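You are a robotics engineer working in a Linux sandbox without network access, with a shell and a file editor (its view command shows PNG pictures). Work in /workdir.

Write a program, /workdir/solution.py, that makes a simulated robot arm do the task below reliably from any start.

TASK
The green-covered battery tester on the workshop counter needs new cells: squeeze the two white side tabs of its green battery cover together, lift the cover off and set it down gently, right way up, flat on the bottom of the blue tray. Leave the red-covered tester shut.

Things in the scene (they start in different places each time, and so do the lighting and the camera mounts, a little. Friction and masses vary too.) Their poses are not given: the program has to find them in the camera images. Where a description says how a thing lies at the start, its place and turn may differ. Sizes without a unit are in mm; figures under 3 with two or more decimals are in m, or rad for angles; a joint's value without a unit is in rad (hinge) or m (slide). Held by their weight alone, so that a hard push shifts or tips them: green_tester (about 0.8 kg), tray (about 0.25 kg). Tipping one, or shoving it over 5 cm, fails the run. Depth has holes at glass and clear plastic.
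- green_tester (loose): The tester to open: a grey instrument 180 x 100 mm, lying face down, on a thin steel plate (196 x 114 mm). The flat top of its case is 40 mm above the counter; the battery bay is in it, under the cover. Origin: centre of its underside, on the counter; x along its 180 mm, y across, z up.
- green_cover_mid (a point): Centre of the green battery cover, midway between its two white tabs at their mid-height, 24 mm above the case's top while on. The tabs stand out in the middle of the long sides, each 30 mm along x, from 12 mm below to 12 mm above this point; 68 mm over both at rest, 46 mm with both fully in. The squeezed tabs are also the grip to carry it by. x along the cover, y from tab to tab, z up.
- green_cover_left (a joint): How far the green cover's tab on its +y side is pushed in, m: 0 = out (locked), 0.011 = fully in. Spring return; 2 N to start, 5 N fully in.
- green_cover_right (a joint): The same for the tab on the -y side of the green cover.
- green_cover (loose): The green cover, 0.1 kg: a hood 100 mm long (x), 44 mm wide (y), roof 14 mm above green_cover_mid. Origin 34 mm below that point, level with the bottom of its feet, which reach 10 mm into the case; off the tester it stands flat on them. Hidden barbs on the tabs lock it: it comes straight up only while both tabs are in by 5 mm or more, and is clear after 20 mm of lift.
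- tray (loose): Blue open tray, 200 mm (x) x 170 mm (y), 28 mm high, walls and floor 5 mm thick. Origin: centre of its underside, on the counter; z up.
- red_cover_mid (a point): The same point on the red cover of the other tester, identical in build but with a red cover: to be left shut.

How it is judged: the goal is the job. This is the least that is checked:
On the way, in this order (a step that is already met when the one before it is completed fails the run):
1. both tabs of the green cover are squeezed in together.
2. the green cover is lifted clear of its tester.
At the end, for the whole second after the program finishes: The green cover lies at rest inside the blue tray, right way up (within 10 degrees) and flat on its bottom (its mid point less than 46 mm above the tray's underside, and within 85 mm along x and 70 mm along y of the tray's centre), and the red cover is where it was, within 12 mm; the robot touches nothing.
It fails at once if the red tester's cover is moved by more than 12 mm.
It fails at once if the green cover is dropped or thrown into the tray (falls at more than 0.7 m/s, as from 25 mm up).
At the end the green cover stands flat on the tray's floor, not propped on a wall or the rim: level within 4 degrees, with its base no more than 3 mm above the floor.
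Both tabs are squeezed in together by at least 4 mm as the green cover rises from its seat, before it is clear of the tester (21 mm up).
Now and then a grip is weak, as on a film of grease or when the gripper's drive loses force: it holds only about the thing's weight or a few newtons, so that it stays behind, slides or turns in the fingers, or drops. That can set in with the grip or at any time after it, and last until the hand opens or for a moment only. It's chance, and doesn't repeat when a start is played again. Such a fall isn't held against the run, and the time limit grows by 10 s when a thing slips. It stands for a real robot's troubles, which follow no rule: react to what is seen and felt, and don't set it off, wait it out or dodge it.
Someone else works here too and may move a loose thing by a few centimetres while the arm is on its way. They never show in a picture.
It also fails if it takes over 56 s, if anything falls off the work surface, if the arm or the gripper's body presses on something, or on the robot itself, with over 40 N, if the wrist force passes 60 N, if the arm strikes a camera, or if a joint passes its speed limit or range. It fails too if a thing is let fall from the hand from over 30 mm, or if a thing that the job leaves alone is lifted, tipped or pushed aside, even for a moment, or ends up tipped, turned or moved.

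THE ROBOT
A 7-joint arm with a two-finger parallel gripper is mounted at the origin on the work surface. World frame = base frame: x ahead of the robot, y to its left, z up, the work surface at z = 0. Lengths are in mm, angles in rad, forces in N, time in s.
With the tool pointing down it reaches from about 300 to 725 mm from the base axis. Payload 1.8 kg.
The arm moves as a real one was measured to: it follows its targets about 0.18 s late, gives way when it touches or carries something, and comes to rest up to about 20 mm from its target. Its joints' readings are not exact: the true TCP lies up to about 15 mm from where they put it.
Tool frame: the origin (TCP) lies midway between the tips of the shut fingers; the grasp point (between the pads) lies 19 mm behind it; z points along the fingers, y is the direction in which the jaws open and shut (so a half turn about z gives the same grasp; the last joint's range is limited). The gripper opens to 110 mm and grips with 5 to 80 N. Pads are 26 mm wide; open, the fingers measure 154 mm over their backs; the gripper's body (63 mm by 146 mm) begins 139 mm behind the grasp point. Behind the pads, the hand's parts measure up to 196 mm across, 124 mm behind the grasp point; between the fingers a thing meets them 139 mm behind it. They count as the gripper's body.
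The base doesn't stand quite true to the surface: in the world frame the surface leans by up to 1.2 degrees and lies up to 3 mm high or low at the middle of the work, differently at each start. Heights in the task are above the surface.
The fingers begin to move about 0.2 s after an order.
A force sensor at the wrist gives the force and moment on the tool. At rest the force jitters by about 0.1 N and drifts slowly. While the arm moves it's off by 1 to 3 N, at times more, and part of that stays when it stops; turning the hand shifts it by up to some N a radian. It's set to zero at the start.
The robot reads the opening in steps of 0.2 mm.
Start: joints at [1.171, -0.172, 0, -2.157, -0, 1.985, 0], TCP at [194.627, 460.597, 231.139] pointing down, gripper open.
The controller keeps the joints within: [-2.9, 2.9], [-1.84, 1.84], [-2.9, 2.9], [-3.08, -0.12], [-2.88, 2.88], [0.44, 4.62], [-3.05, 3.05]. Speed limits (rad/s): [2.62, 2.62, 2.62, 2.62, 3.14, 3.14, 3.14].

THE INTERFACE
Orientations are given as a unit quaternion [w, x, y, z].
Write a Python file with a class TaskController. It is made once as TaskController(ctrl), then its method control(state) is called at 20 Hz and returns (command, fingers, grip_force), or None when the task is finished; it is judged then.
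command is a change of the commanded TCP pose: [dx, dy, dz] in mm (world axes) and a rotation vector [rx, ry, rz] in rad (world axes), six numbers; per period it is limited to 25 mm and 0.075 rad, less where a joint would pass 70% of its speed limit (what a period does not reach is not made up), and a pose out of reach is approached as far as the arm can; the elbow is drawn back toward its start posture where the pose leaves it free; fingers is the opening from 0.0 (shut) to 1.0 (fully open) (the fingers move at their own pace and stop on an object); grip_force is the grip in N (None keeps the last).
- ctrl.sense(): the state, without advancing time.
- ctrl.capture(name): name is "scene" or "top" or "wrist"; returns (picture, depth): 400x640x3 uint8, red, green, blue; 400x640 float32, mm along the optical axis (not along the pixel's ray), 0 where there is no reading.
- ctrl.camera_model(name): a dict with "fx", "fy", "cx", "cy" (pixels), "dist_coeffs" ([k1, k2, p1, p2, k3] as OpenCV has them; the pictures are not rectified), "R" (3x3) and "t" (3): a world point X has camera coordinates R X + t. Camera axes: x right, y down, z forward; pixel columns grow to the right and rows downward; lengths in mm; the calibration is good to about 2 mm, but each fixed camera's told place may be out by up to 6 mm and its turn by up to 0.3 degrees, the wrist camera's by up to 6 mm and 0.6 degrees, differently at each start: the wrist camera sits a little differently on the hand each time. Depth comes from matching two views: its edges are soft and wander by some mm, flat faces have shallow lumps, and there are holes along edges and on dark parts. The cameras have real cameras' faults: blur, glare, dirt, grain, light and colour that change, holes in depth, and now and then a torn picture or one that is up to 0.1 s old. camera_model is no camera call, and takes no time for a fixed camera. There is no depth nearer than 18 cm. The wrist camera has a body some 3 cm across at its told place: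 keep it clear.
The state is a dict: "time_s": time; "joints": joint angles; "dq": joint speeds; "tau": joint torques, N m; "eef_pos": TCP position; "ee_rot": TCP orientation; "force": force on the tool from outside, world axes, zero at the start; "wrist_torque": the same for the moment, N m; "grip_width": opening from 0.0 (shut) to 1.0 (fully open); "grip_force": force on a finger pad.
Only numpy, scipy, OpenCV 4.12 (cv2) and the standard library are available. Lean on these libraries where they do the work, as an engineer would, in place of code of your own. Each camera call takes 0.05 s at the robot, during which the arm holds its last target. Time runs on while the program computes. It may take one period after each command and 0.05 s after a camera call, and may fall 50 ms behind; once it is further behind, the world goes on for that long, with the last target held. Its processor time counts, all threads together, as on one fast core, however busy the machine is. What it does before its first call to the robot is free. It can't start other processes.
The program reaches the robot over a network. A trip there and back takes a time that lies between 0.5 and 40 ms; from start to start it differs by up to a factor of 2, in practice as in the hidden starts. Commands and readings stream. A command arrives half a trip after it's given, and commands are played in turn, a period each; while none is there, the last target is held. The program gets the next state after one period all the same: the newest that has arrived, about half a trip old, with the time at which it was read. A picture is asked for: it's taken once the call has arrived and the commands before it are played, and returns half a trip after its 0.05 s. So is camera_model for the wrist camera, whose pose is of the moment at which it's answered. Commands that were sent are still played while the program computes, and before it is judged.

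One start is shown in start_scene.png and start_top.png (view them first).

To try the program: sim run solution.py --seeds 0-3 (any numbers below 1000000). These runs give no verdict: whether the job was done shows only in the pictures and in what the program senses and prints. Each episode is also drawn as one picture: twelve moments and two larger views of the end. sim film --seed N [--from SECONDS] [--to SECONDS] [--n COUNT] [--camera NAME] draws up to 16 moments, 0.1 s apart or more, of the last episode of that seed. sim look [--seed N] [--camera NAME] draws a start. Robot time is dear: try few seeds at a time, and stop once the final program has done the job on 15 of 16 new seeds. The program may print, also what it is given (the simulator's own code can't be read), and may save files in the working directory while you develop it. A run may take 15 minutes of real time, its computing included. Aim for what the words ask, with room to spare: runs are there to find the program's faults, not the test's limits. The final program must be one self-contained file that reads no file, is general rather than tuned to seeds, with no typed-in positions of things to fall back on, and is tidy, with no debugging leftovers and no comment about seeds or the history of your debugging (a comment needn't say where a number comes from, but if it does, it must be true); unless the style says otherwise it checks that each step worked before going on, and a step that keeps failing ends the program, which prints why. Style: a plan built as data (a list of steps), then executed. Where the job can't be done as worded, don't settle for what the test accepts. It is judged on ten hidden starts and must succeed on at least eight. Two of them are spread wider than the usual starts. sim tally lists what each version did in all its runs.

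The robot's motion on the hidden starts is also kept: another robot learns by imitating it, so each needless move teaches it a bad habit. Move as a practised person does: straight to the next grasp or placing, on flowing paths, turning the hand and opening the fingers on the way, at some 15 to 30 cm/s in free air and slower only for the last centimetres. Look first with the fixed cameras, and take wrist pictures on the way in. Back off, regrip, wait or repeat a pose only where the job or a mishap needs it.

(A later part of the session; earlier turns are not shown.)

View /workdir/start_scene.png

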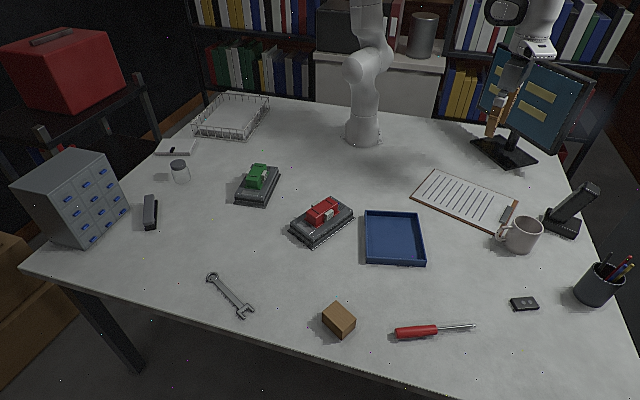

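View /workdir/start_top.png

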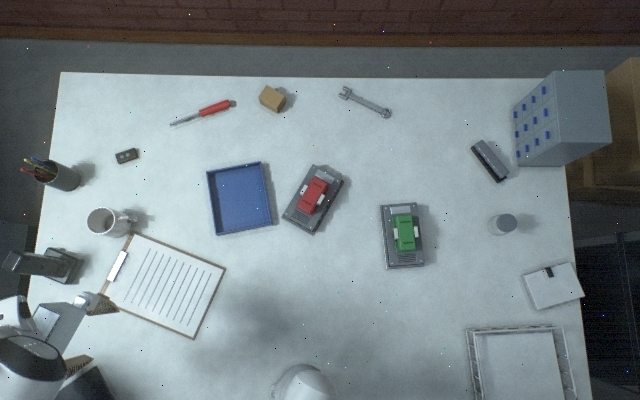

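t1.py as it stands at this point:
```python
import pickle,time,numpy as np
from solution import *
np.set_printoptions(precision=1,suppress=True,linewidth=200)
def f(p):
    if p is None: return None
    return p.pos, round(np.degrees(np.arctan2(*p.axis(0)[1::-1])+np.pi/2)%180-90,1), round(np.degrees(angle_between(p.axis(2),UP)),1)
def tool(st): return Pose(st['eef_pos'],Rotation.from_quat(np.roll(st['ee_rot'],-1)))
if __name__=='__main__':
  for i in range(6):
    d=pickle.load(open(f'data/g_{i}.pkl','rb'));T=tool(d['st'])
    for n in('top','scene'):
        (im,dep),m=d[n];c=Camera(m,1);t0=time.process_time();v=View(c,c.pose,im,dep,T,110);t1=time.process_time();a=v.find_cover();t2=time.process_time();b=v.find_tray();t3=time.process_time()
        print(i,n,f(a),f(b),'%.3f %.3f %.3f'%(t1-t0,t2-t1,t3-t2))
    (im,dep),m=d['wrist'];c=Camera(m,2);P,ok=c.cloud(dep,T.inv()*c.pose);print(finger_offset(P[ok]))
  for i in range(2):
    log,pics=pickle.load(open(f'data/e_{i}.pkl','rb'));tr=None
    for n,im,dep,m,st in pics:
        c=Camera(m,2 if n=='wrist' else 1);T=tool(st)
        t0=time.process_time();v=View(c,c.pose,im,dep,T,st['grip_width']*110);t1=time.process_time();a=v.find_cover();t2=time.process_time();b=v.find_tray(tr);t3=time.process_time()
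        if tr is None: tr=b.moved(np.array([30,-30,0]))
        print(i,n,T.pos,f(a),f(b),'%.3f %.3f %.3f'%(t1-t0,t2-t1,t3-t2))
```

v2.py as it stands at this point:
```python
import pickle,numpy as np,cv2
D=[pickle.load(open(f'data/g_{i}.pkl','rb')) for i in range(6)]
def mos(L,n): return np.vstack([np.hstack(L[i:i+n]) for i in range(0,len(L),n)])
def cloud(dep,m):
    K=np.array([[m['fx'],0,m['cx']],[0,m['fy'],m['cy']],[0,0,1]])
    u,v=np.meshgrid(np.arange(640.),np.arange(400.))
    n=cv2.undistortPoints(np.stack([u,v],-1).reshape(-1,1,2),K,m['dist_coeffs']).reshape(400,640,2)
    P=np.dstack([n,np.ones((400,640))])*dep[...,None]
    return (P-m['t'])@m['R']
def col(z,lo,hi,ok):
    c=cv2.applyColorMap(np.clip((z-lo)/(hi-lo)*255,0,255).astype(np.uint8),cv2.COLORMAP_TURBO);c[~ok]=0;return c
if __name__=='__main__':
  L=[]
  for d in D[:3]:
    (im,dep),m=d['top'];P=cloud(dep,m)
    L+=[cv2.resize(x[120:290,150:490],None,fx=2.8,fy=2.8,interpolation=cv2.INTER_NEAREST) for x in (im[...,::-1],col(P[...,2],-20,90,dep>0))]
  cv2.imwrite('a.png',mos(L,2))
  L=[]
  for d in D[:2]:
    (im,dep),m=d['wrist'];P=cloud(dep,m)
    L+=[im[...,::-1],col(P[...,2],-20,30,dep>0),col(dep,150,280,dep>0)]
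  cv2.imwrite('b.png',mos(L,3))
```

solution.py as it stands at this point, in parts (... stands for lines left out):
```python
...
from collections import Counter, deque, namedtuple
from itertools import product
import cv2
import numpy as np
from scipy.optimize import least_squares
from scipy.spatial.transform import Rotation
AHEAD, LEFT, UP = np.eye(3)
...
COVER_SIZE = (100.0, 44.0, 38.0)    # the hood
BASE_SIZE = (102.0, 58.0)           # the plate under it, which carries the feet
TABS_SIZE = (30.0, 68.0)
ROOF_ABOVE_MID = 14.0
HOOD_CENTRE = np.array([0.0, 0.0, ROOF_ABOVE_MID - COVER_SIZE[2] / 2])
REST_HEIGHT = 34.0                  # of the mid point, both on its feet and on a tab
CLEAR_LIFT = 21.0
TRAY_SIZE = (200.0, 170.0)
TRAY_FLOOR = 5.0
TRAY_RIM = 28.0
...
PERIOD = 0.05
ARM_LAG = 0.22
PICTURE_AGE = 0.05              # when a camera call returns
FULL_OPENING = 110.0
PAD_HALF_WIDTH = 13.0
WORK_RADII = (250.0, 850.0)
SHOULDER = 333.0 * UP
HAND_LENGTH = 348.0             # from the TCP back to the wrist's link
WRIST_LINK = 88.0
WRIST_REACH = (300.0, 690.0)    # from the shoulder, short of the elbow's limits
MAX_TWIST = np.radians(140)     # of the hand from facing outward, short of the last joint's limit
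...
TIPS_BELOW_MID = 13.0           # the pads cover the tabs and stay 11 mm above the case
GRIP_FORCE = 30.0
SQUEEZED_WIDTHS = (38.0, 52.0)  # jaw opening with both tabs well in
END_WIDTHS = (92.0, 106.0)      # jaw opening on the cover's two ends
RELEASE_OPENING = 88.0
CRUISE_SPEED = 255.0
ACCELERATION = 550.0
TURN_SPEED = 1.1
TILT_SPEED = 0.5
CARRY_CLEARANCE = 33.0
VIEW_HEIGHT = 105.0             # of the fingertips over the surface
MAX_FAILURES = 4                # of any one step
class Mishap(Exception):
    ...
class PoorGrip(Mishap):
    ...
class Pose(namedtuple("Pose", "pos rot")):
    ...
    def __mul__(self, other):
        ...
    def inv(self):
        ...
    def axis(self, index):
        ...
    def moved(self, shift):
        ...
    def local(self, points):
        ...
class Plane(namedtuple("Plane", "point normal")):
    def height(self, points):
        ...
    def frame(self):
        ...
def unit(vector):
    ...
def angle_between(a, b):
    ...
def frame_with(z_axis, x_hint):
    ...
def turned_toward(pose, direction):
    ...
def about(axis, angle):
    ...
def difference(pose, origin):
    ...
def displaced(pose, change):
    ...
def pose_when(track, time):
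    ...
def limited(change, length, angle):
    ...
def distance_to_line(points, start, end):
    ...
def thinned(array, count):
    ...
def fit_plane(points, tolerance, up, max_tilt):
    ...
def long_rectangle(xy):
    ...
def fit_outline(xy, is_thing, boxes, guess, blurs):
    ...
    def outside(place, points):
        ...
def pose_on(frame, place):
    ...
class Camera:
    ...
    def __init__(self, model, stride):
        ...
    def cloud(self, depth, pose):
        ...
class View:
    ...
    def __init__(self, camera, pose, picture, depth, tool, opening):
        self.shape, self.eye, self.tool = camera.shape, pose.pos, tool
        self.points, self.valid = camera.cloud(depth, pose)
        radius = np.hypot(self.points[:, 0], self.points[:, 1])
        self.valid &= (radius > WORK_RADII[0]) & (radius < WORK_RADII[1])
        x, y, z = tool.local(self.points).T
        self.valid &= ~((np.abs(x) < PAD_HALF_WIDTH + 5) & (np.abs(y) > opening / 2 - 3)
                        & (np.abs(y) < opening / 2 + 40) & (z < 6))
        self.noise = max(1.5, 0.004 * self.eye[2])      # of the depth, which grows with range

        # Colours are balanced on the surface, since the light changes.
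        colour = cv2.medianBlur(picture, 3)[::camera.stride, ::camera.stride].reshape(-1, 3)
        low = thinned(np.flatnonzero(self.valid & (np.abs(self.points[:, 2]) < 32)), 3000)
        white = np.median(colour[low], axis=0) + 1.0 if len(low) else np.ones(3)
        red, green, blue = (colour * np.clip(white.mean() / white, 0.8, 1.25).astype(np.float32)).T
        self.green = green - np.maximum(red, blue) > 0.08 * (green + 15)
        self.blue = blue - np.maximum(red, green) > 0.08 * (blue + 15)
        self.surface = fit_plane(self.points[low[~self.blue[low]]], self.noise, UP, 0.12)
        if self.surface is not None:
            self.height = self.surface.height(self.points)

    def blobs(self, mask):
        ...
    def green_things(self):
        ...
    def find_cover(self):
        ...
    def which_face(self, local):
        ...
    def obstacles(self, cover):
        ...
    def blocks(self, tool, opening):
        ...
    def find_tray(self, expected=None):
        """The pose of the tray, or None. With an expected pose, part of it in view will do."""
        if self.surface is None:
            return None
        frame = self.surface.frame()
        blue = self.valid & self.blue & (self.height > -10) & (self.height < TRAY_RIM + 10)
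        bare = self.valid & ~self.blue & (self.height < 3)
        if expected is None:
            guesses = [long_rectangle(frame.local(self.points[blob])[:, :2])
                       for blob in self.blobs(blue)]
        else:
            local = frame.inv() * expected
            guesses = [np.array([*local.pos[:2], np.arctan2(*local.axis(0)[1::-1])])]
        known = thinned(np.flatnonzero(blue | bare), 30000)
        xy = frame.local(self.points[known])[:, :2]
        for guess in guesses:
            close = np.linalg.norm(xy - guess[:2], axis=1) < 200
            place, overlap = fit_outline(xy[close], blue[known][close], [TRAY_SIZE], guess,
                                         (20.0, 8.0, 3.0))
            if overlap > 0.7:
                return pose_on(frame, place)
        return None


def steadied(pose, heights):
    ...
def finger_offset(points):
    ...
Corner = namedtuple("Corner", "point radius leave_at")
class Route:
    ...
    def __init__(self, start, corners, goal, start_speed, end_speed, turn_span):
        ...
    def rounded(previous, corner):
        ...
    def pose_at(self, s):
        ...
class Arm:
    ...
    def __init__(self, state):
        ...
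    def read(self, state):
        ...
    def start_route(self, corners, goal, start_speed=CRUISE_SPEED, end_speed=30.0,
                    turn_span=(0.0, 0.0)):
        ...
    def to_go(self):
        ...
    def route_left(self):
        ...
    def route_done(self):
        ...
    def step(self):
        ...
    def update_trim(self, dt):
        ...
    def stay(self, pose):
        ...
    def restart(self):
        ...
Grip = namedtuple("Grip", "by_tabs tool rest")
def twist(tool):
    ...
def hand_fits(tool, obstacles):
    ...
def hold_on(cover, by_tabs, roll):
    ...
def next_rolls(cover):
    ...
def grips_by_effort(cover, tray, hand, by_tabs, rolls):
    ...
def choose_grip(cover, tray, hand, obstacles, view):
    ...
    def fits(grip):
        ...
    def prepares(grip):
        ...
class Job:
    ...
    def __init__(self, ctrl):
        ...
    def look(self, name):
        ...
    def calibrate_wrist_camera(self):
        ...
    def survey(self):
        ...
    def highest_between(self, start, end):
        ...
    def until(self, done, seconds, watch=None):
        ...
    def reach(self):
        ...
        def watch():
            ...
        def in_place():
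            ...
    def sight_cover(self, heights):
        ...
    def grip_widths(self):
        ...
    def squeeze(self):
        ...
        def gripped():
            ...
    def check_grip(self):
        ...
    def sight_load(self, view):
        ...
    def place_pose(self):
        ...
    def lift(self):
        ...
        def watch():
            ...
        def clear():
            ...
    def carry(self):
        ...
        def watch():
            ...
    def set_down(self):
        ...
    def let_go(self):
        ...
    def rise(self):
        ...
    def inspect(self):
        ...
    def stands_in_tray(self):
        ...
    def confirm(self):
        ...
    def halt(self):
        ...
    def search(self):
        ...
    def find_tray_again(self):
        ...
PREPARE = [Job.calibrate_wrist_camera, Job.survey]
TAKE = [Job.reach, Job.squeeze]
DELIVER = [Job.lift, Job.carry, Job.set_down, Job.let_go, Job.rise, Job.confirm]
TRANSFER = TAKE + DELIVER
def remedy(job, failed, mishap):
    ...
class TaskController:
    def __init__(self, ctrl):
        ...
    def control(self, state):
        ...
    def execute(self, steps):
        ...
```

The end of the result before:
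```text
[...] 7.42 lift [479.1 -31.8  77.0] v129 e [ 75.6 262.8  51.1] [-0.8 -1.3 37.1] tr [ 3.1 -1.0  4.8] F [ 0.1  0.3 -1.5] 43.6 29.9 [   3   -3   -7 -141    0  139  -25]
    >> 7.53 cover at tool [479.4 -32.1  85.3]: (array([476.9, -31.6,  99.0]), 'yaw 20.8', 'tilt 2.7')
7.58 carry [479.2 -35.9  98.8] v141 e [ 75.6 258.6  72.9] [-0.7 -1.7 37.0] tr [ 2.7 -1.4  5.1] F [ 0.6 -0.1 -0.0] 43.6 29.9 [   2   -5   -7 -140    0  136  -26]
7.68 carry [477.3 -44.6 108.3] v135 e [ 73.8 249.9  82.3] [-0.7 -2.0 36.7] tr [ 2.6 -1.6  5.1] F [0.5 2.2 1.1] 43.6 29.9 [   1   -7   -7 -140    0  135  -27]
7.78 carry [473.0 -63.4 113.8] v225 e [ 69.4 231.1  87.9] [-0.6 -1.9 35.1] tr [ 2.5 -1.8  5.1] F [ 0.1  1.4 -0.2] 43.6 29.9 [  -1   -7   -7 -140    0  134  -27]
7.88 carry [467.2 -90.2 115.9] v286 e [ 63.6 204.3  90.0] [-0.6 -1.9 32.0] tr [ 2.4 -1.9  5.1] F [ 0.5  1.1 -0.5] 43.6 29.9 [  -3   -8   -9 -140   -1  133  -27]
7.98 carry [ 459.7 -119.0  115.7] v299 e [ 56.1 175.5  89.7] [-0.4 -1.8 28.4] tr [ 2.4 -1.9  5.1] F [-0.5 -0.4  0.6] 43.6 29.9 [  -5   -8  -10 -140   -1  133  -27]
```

```bash
cd /workdir; python3 - <<'E'
s=open('solution.py').read()
def rep(a,b):
    global s
    assert s.count(a)==1,(s.count(a),a)
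    s=s.replace(a,b)
rep('''            place, overlap = fit_outline(xy[close], blue[known][close], [TRAY_SIZE], guess,
                                         (20.0, 8.0, 3.0))
            if overlap > 0.7:
                return pose_on(frame, place)
''','''            is_blue = blue[known][close]
            place, overlap = fit_outline(xy[close], is_blue, [TRAY_SIZE], guess, (20.0, 8.0, 3.0))
            if overlap < 0.7 or np.hypot(*(place - guess)[:2]) > 90 or abs((place - guess)[2]) > 0.5:
                continue
            # A sliver of the tray does not fix its place.
            tray = pose_on(frame, place)
            seen = tray.local(self.points[known][close][is_blue])[:, :2]
            if np.all(np.ptp(np.percentile(seen, [2, 98], axis=0), axis=0) > 70):
                return tray
''')
rep("if overlap < 0.7 or np.hypot(*(place - guess)[:2]) > 90 or abs((place - guess)[2]) > 0.5:","slide = place - guess\n            if overlap < 0.7 or np.hypot(*slide[:2]) > 90 or abs(slide[2]) > 0.5:")
open('solution.py','w').write(s)
E
cat > t6.py <<'E'
from t1 import *
import glob
for fn in sorted(glob.glob('data/r_*')):
    log,pics,notes,models,m=pickle.load(open(fn,'rb'));C={n:Camera(models[n],2 if n=='wrist' else 1) for n in models};mount=Pose(m[0],Rotation.from_matrix(m[1]))
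    prev=None;out=[]
    for n,im,d,a,b in pics[1:]:
        old=[x for x in notes if x[0]=='tray' and abs(x[1]-b['time_s'])<.02]
        if not old: continue
        T=tool(a);v=View(C[n],T*mount if n=='wrist' else C[n].pose,im,d.astype(np.float32)/20,T,a['grip_width']*110);t=v.find_tray(prev)
        out.append('%.1f:%s/%s'%(b['time_s'],'-' if old[0][3] is None else 'o','-' if t is None else '%d,%d'%tuple(t.pos[:2])));prev=t or prev
    print(fn,*out)
E
python3 t6.py; awk 'length>100' solution.py
```

```text
data/r_118859.pkl 0.2:o/597,224 6.7:o/611,220 7.2:o/614,220 7.6:o/613,222 9.3:o/613,221
data/r_30750.pkl 0.2:o/465,-152 7.0:o/469,-176 14.8:o/473,-167 15.6:o/474,-166 16.0:o/474,-165 18.7:o/469,-174 18.9:o/468,-175 23.9:o/459,-177 26.1:o/473,-167 27.2:o/473,-165 30.1:o/469,-174
data/r_38856.pkl 0.2:o/483,-159 6.3:o/495,-173 13.4:o/491,-174 14.4:o/485,-186 14.9:o/484,-176 17.4:o/491,-176
data/r_45664.pkl 0.2:o/402,-293 5.5:o/- 8.5:-/- 9.0:o/408,-327 9.6:o/407,-326 11.5:o/405,-328
data/r_57787.pkl 0.2:o/553,334 6.2:o/586,330 9.6:o/591,331 10.0:o/589,331 10.3:o/587,333 12.0:o/588,333
data/r_95440.pkl 0.2:o/523,229 7.0:o/531,238 10.5:o/532,240 10.9:o/533,240 11.4:o/532,244 13.1:o/532,242
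```

```bash
cd /workdir; cat > t7.py <<'E'
from t1 import *
import cv2,solution
from v2 import col
log,pics,notes,models,m=pickle.load(open('data/r_45664.pkl','rb'));C=Camera(models['wrist'],2);mount=Pose(m[0],Rotation.from_matrix(m[1]))
fo=solution.fit_outline
def g(*a):
    r=fo(*a);print(a[3],r);return r
solution.fit_outline=g
t0=[x for x in notes if x[0]=='tray'][0][3];prev=Pose(t0[0],Rotation.from_matrix(t0[1]));L=[]
for n,im,d,a,b in pics:
    if 8.4<b['time_s']<9.1:
        T=tool(a);v=View(C,T*mount,im,d.astype(np.float32)/20,T,43);print(T.pos,v.surface);v.find_tray(prev)
        k=np.zeros((64000,3),np.uint8);k[v.valid&v.blue&(v.height<38)]=(255,0,0);k[v.valid&~v.blue&(v.height<3)]=200
        L.append(np.hstack([im[...,::-1],cv2.resize(k.reshape(200,320,3),(640,400))]))
cv2.imwrite('a.png',np.vstack(L))
E
python3 t7.py
```

View /workdir/a.png

```text
[ 419.9 -229.1  118. ] Plane(point=array([ 520.5, -101.3,   -1.4]), normal=array([-0.,  0.,  1.]))
[-118.5 -192.5    2.9] (array([ -71.9, -286.2,    3.7]), np.float64(0.5730400099713324))
[ 396.3 -292.4   85.7] Plane(point=array([ 462.1, -317.6,    0.6]), normal=array([0., 0., 1.]))
[-60.1  23.8   2.9] (array([-53.7, -10.6,   2.9]), np.float64(0.9976437976437976))
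```

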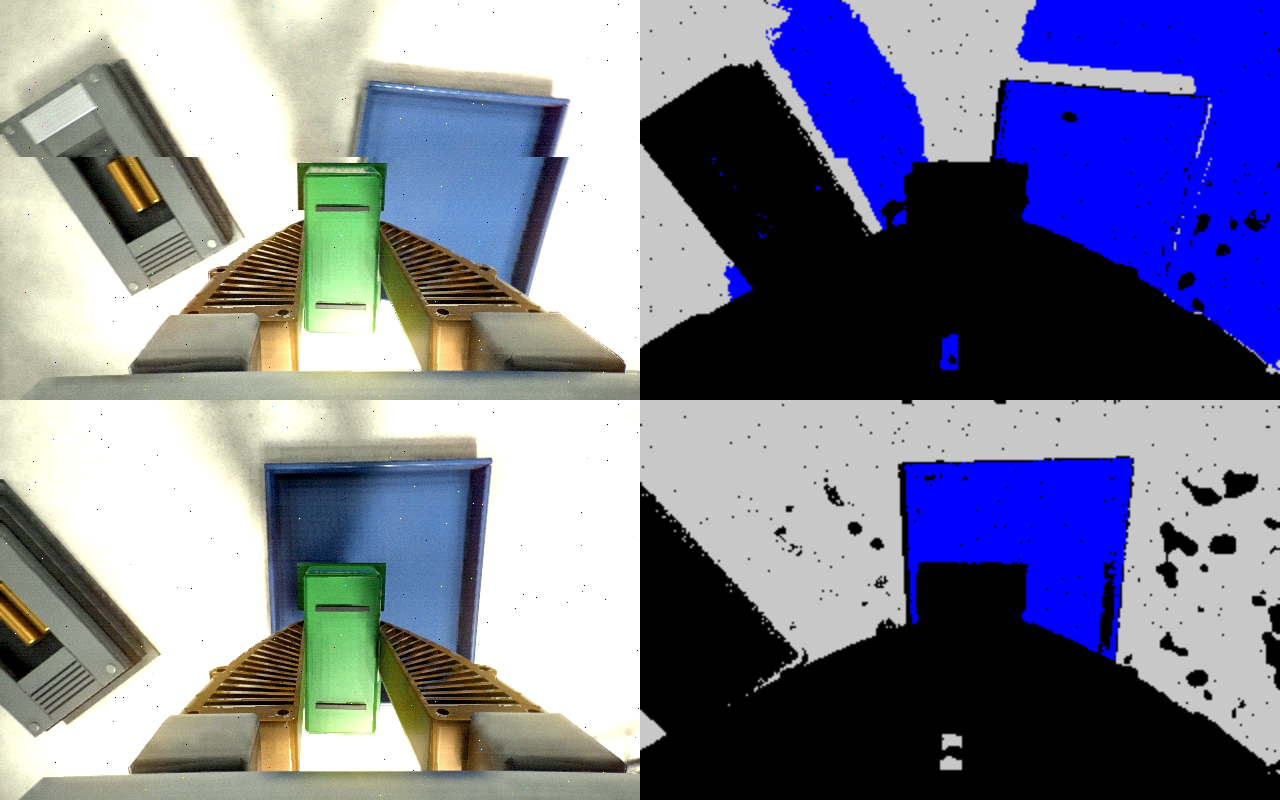

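```bash
cd /workdir; python3 - <<'E'
s=open('solution.py').read()
def rep(a,b):
    global s
    assert s.count(a)==1,(s.count(a),a)
    s=s.replace(a,b)
rep('''        self.green = green - np.maximum(red, blue) > 0.08 * (green + 15)
        self.blue = blue - np.maximum(red, green) > 0.08 * (blue + 15)
''','''        exposed = np.minimum(colour[:, 0], colour[:, 2]) < 215      # burnt-out white has no hue
        self.green = exposed & (green - np.maximum(red, blue) > 0.08 * (green + 15))
        self.blue = exposed & (blue - np.maximum(red, green) > 0.08 * (blue + 15))
''')
rep("(self.height > -10) & (self.height < TRAY_RIM + 10)","(self.height > 1.5) & (self.height < TRAY_RIM + 10)")
open('solution.py','w').write(s)
E
python3 t6.py; OMP_NUM_THREADS=1 python3 t1.py | head -18 | sed 's/np.float64//g;s/array//g'; sim run solution.py --seeds 100-115 | grep -v -e drawn -e printed
```

```text
data/r_118859.pkl 0.2:o/597,225 6.7:o/611,220 7.2:o/614,220 7.6:o/613,222 9.3:o/613,221
data/r_30750.pkl 0.2:o/465,-152 7.0:o/469,-176 14.8:o/473,-167 15.6:o/474,-166 16.0:o/474,-165 18.7:o/469,-174 18.9:o/468,-175 23.9:o/459,-177 26.1:o/472,-168 27.2:o/474,-165 30.1:o/469,-174
data/r_38856.pkl 0.2:o/483,-160 6.3:o/495,-173 13.4:o/491,-174 14.4:o/485,-185 14.9:o/485,-176 17.4:o/491,-176
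data/r_45664.pkl 0.2:o/402,-293 5.5:o/- 8.5:-/410,-328 9.0:o/408,-328 9.6:o/407,-326 11.5:o/405,-328
data/r_57787.pkl 0.2:o/553,334 6.2:o/586,330 9.6:o/591,331 10.0:o/589,331 10.3:o/587,333 12.0:o/588,332
data/r_95440.pkl 0.2:o/524,229 7.0:o/532,239 10.5:o/532,239 10.9:o/534,241 11.4:o/532,244 13.1:o/532,242
0 top (([544.3, 237.5,  68.3]), (-17.9), (1.1)) (([432.8, -86.2,  -1.1]), (-16.0), (0.9)) 0.017 0.015 0.010
0 scene (([546.1, 240.6,  69.9]), (-18.0), (1.0)) (([427.7, -82.1,   0.1]), (-16.2), (1.0)) 0.015 0.013 0.011
[-3.3  1.6  0. ]
1 top (([553.9, -17.8,  66.6]), (-21.1), (1.1)) (([512.4, 249.2,   6.2]), (-23.3), (0.7)) 0.015 0.013 0.010
1 scene (([558.4, -15.4,  71.1]), (-22.3), (2.1)) (([511. , 249.6,  10.8]), (-23.1), (0.8)) 0.015 0.014 0.011
[-2.4  2.   0. ]
2 top (([ 584.9, -264.4,   54.7]), (21.1), (2.0)) (([609.7, 326.3,  -7. ]), (2.1), (1.1)) 0.014 0.015 0.010
2 scene (([ 601.1, -268.2,   59.5]), (19.7), (2.7)) (([619.4, 320.6,  -4.1]), (1.9), (0.9)) 0.017 0.013 0.011
[-1.6 -3.5  0. ]
3 top (([423.7, -32.8,  60.1]), (-12.5), (0.6)) (([531.5, 337.6,  -0.7]), (19.9), (1.0)) 0.015 0.014 0.011
3 scene (([434.9, -28.4,  57.6]), (-15.3), (2.1)) (([532.6, 341. ,  -1.6]), (20.0), (1.1)) 0.016 0.014 0.012
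[1.2 0.5 0. ]
4 top (([579.9, 256.2,  58. ]), (-19.4), (1.9)) (([549.2,  61.3,  -4.1]), (-1.5), (0.9)) 0.015 0.013 0.010
4 scene (([588.6, 254.8,  69.7]), (-20.3), (0.8)) (([553.8,  57.9,   7.3]), (-1.4), (0.9)) 0.015 0.014 0.011
[2.4 0.6 0. ]
5 top (([536.6, -35.9,  58.7]), (-9.9), (0.7)) (([ 538.1, -294.9,   -9.3]), (-12.6), (1.0)) 0.015 0.014 0.011
5 scene (([548.6, -37.5,  68.5]), (-8.0), (2.3)) (([ 544.9, -297.1,   -0.3]), (-11.6), (0.9)) 0.016 0.014 0.012
[5.3 2.1 0. ]
seed 100: ran (10.27 s, 0.12 s of it while the program computed)
  peaks (forces smoothed over 0.04 s; joint_speed as a share of its limit): {'wrist_N': 4.23, 'joint_speed': 0.22}
    9.0 s: the cover stands in the tray.
seed 101: ran (9.43 s, 0.12 s of it while the program computed)
  peaks (forces smoothed over 0.04 s; joint_speed as a share of its limit): {'wrist_N': 4.28, 'joint_speed': 0.19}
    8.1 s: the cover stands in the tray.
seed 102: ran (10.27 s, 0.12 s of it while the program computed)
  peaks (forces smoothed over 0.04 s; joint_speed as a share of its limit): {'wrist_N': 4.11, 'joint_speed': 0.24}; upsets: ['tray was moved 26 mm at 5.6 s']
    9.0 s: the cover stands in the tray.
seed 103: ran (9.87 s, 0.12 s of it while the program computed)
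  peaks (forces smoothed over 0.04 s; joint_speed as a share of its limit): {'wrist_N': 4.57, 'joint_speed': 0.36}; upsets: ['tray was moved 18 mm at 3.5 s']
    8.6 s: the cover stands in the tray.
seed 104: ran (10.74 s, 0.1 s of it while the program computed)
  peaks (forces smoothed over 0.04 s; joint_speed as a share of its limit): {'wrist_N': 4.26, 'joint_speed': 0.24}
    9.4 s: the cover stands in the tray.
seed 105: ran (10.41 s, 0.1 s of it while the program computed)
  peaks (forces smoothed over 0.04 s; joint_speed as a share of its limit): {'wrist_N': 5.4, 'joint_speed': 0.24}; upsets: ['tray was moved 29 mm at 6.0 s']
    9.1 s: the cover stands in the tray.
seed 106: ran (10.18 s, 0.1 s of it while the program computed)
  peaks (forces smoothed over 0.04 s; joint_speed as a share of its limit): {'wrist_N': 5.37, 'joint_speed': 0.23}
    8.9 s: the cover stands in the tray.
seed 107: ran (9.32 s, 0.12 s of it while the program computed)
  peaks (forces smoothed over 0.04 s; joint_speed as a share of its limit): {'wrist_N': 4.07, 'joint_speed': 0.38}
    8.0 s: the cover stands in the tray.
seed 108: ran (9.45 s, 0.11 s of it while the program computed)
  peaks (forces smoothed over 0.04 s; joint_speed as a share of its limit): {'wrist_N': 3.6, 'joint_speed': 0.28}; upsets: ['tray was moved 27 mm at 5.0 s']
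    8.2 s: the cover stands in the tray.
seed 109: ran (10.18 s, 0.12 s of it while the program computed)
  peaks (forces smoothed over 0.04 s; joint_speed as a share of its limit): {'wrist_N': 4.93, 'joint_speed': 0.21}
    8.9 s: the cover stands in the tray.
seed 110: ran (10.14 s, 0.12 s of it while the program computed)
  peaks (forces smoothed over 0.04 s; joint_speed as a share of its limit): {'wrist_N': 4.29, 'joint_speed': 0.16}
    8.8 s: the cover stands in the tray.
seed 111: ran (9.97 s, 0.11 s of it while the program computed)
  peaks (forces smoothed over 0.04 s; joint_speed as a share of its limit): {'wrist_N': 3.87, 'joint_speed': 0.21}
    8.7 s: the cover stands in the tray.
seed 112: ran (10.72 s, 0.05 s of it while the program computed)
  peaks (forces smoothed over 0.04 s; joint_speed as a share of its limit): {'wrist_N': 4.5, 'joint_speed': 0.23}
    9.4 s: the cover stands in the tray.
seed 113: ran (10.47 s, 0.1 s of it while the program computed)
  peaks (forces smoothed over 0.04 s; joint_speed as a share of its limit): {'wrist_N': 4.41, 'joint_speed': 0.27}
    9.2 s: the cover stands in the tray.
seed 114: ran (10.32 s, 0.11 s of it while the program computed)
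  peaks (forces smoothed over 0.04 s; joint_speed as a share of its limit): {'wrist_N': 5.22, 'joint_speed': 0.5}
    9.0 s: the cover stands in the tray.
seed 115: ran (12.26 s, 0.1 s of it while the program computed)
  peaks (forces smoothed over 0.04 s; joint_speed as a share of its limit): {'wrist_N': 5.57, 'joint_speed': 0.31}
    11.0 s: the cover stands in the tray.
16 run
```

```bash
cd /workdir; python3 - <<'E'
import cv2,glob,os,numpy as np
L=[cv2.resize(cv2.imread(sorted(glob.glob(f'pics/film_*_{i}.png'),key=os.path.getmtime)[-1])[675:],None,fx=.55,fy=.55,interpolation=cv2.INTER_AREA) for i in range(100,116)]
L+=[L[0]*0]*2
cv2.imwrite('a.png',np.vstack([np.hstack(L[i:i+3]) for i in range(0,18,3)]))
E
sim tally; grep -n -i -E "seed|debug|open\(|pickle" solution.py; python3 -m pyflakes solution.py 2>&1 | head -3; mkdir -p scratch; mv dev*.py t[0-9].py v*.py ex.py grab.py f_*.py tail.py lg.py sm.py fk.py salv.py b.png scratch/; rm -rf data __pycache__; ls
```

View /workdir/a.png

```text
versions 1-5: 30 runs
version 6, dev_drop.py: 4 runs, on seeds 19-22; peak wrist force 7 N, highest fall 60 mm, largest shift of a thing to be left alone 0 mm
version 7, dev_drop.py: 4 runs, on seeds 19,21,23-24; peak wrist force 4 N, highest fall 60 mm, largest shift of a thing to be left alone 0 mm
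version 8, dev_weak0.py: 1 runs, on seeds 25; peak wrist force 4 N, highest fall 0 mm, largest shift of a thing to be left alone 0 mm
version 9, dev_weaklift.py: 1 runs, on seeds 26; peak wrist force 5 N, highest fall 0 mm, largest shift of a thing to be left alone 0 mm
version 10, dev_behind.py: 1 runs, on seeds 27; peak wrist force 4 N, highest fall 21 mm, largest shift of a thing to be left alone 0 mm
version 11, dev_weakair.py: 1 runs, on seeds 28; peak wrist force 2 N, highest fall 0 mm, largest shift of a thing to be left alone 0 mm
version 12, dev_shift.py: 1 runs, on seeds 29; peak wrist force 3 N, highest fall 0 mm, largest shift of a thing to be left alone 0 mm
version 13, dev_drop.py: 1 runs, on seeds 21; peak wrist force 3 N, highest fall 32 mm, largest shift of a thing to be left alone 0 mm
version 14, dev_drop.py: 4 runs, on seeds 30-33; peak wrist force 4 N, highest fall 63 mm, largest shift of a thing to be left alone 0 mm
version 15, dev_shift.py: 1 runs, on seeds 34; peak wrist force 4 N, highest fall 0 mm, largest shift of a thing to be left alone 0 mm
version 16, dev_weaklift.py: 1 runs, on seeds 35; peak wrist force 3 N, highest fall 0 mm, largest shift of a thing to be left alone 0 mm
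version 17, solution.py as it stands: 16 runs, on seeds 100-115; peak wrist force 6 N, highest fall 0 mm, largest shift of a thing to be left alone 0 mm
a.png
pics
scratch
solution.py
start_scene.png
start_top.png
```

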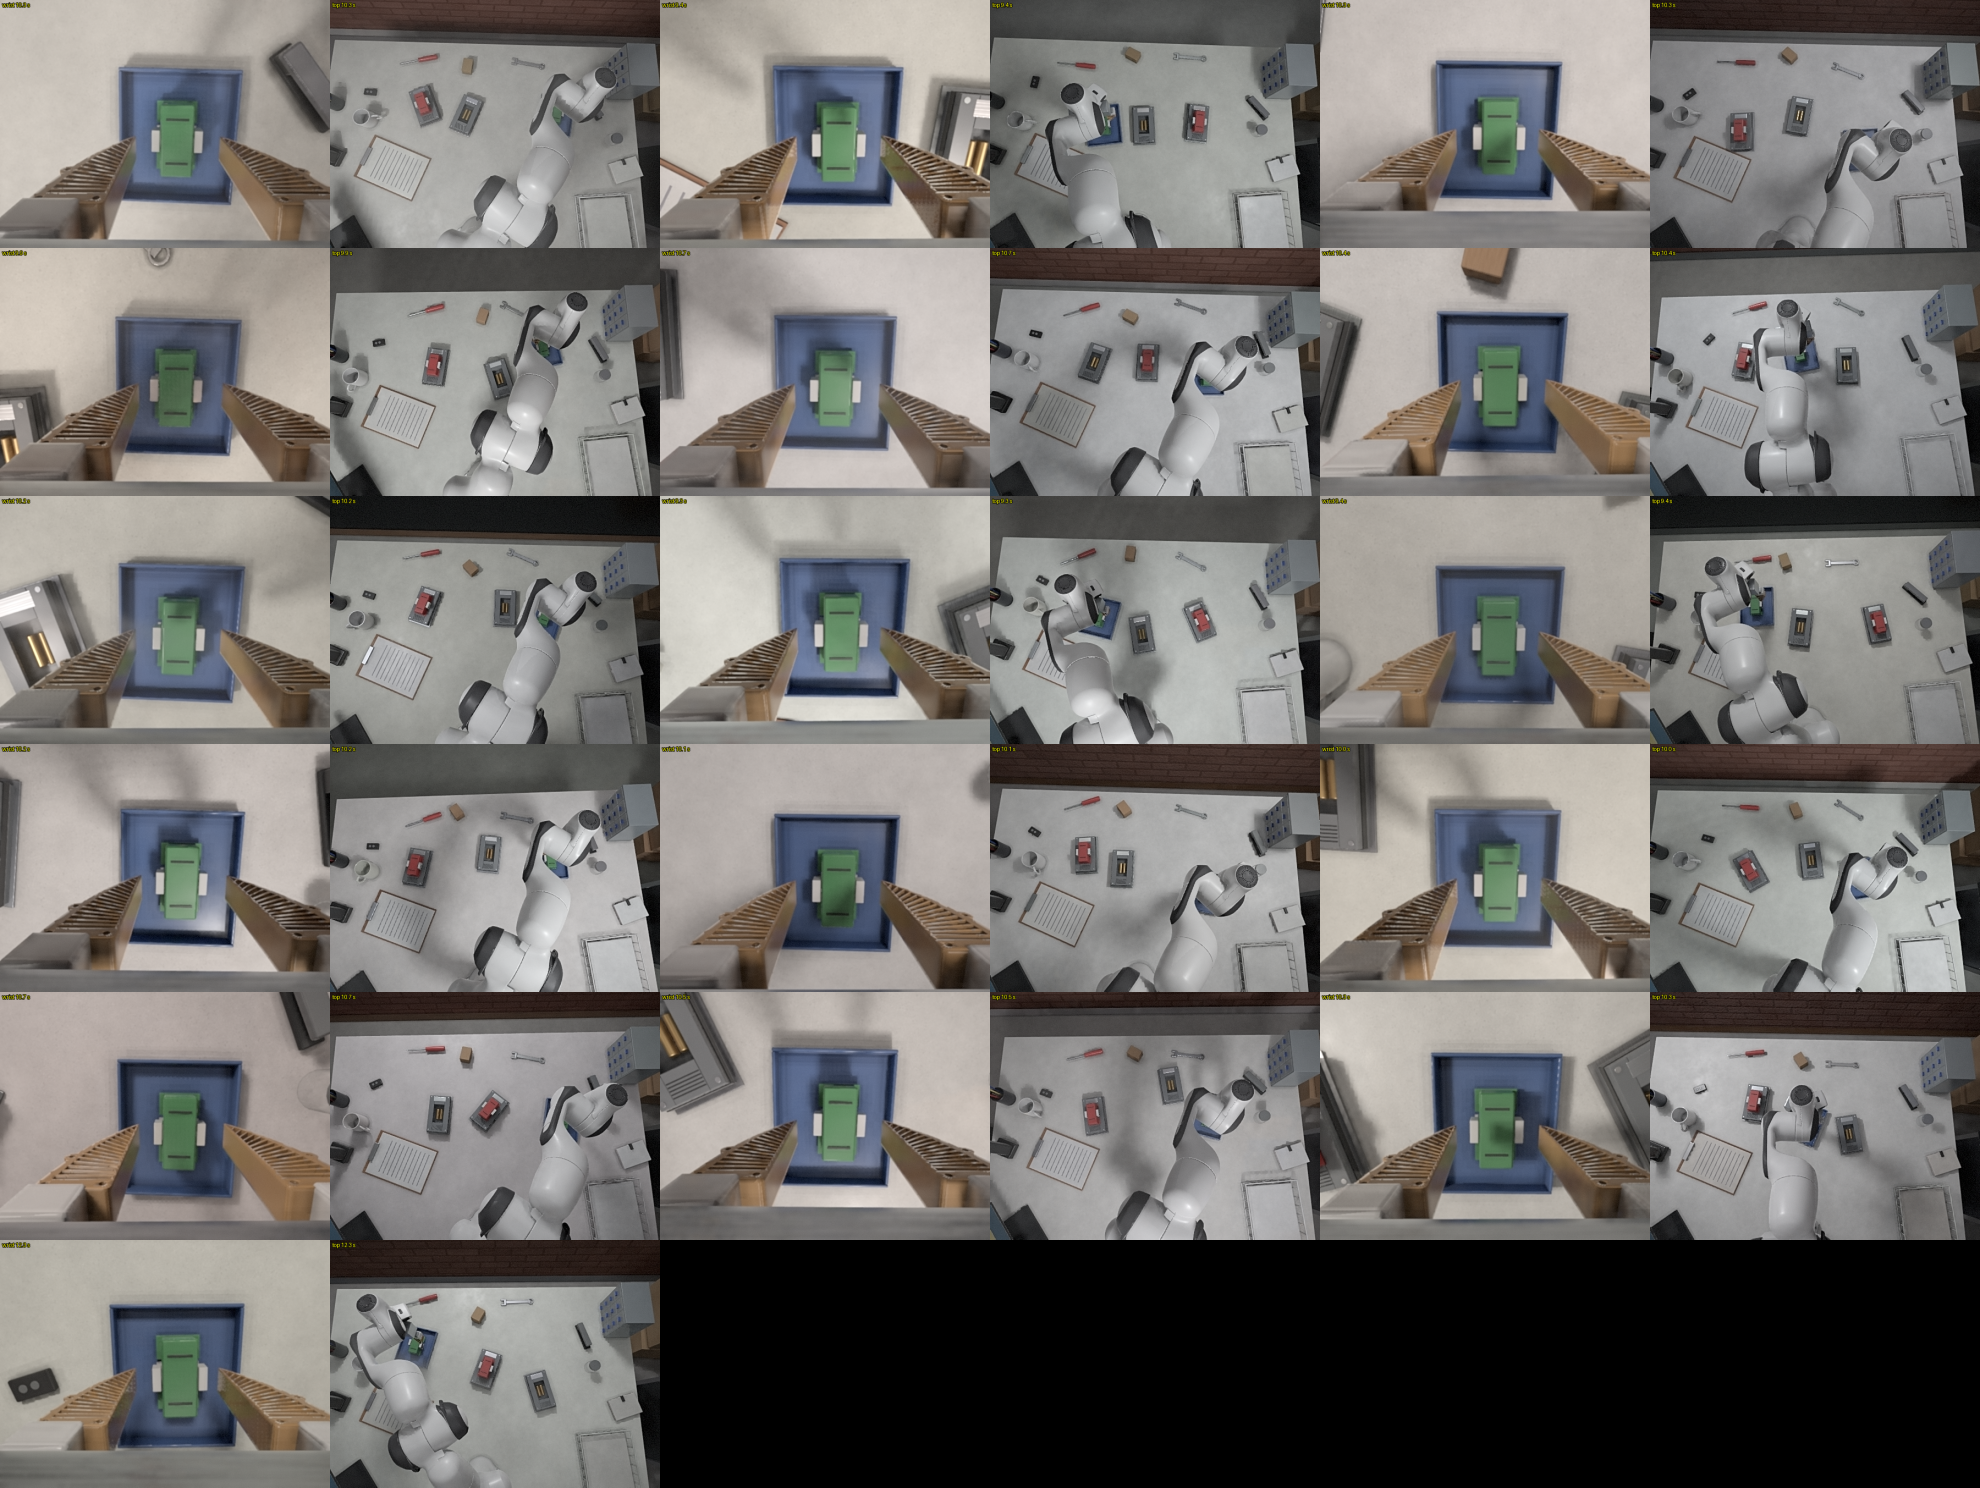

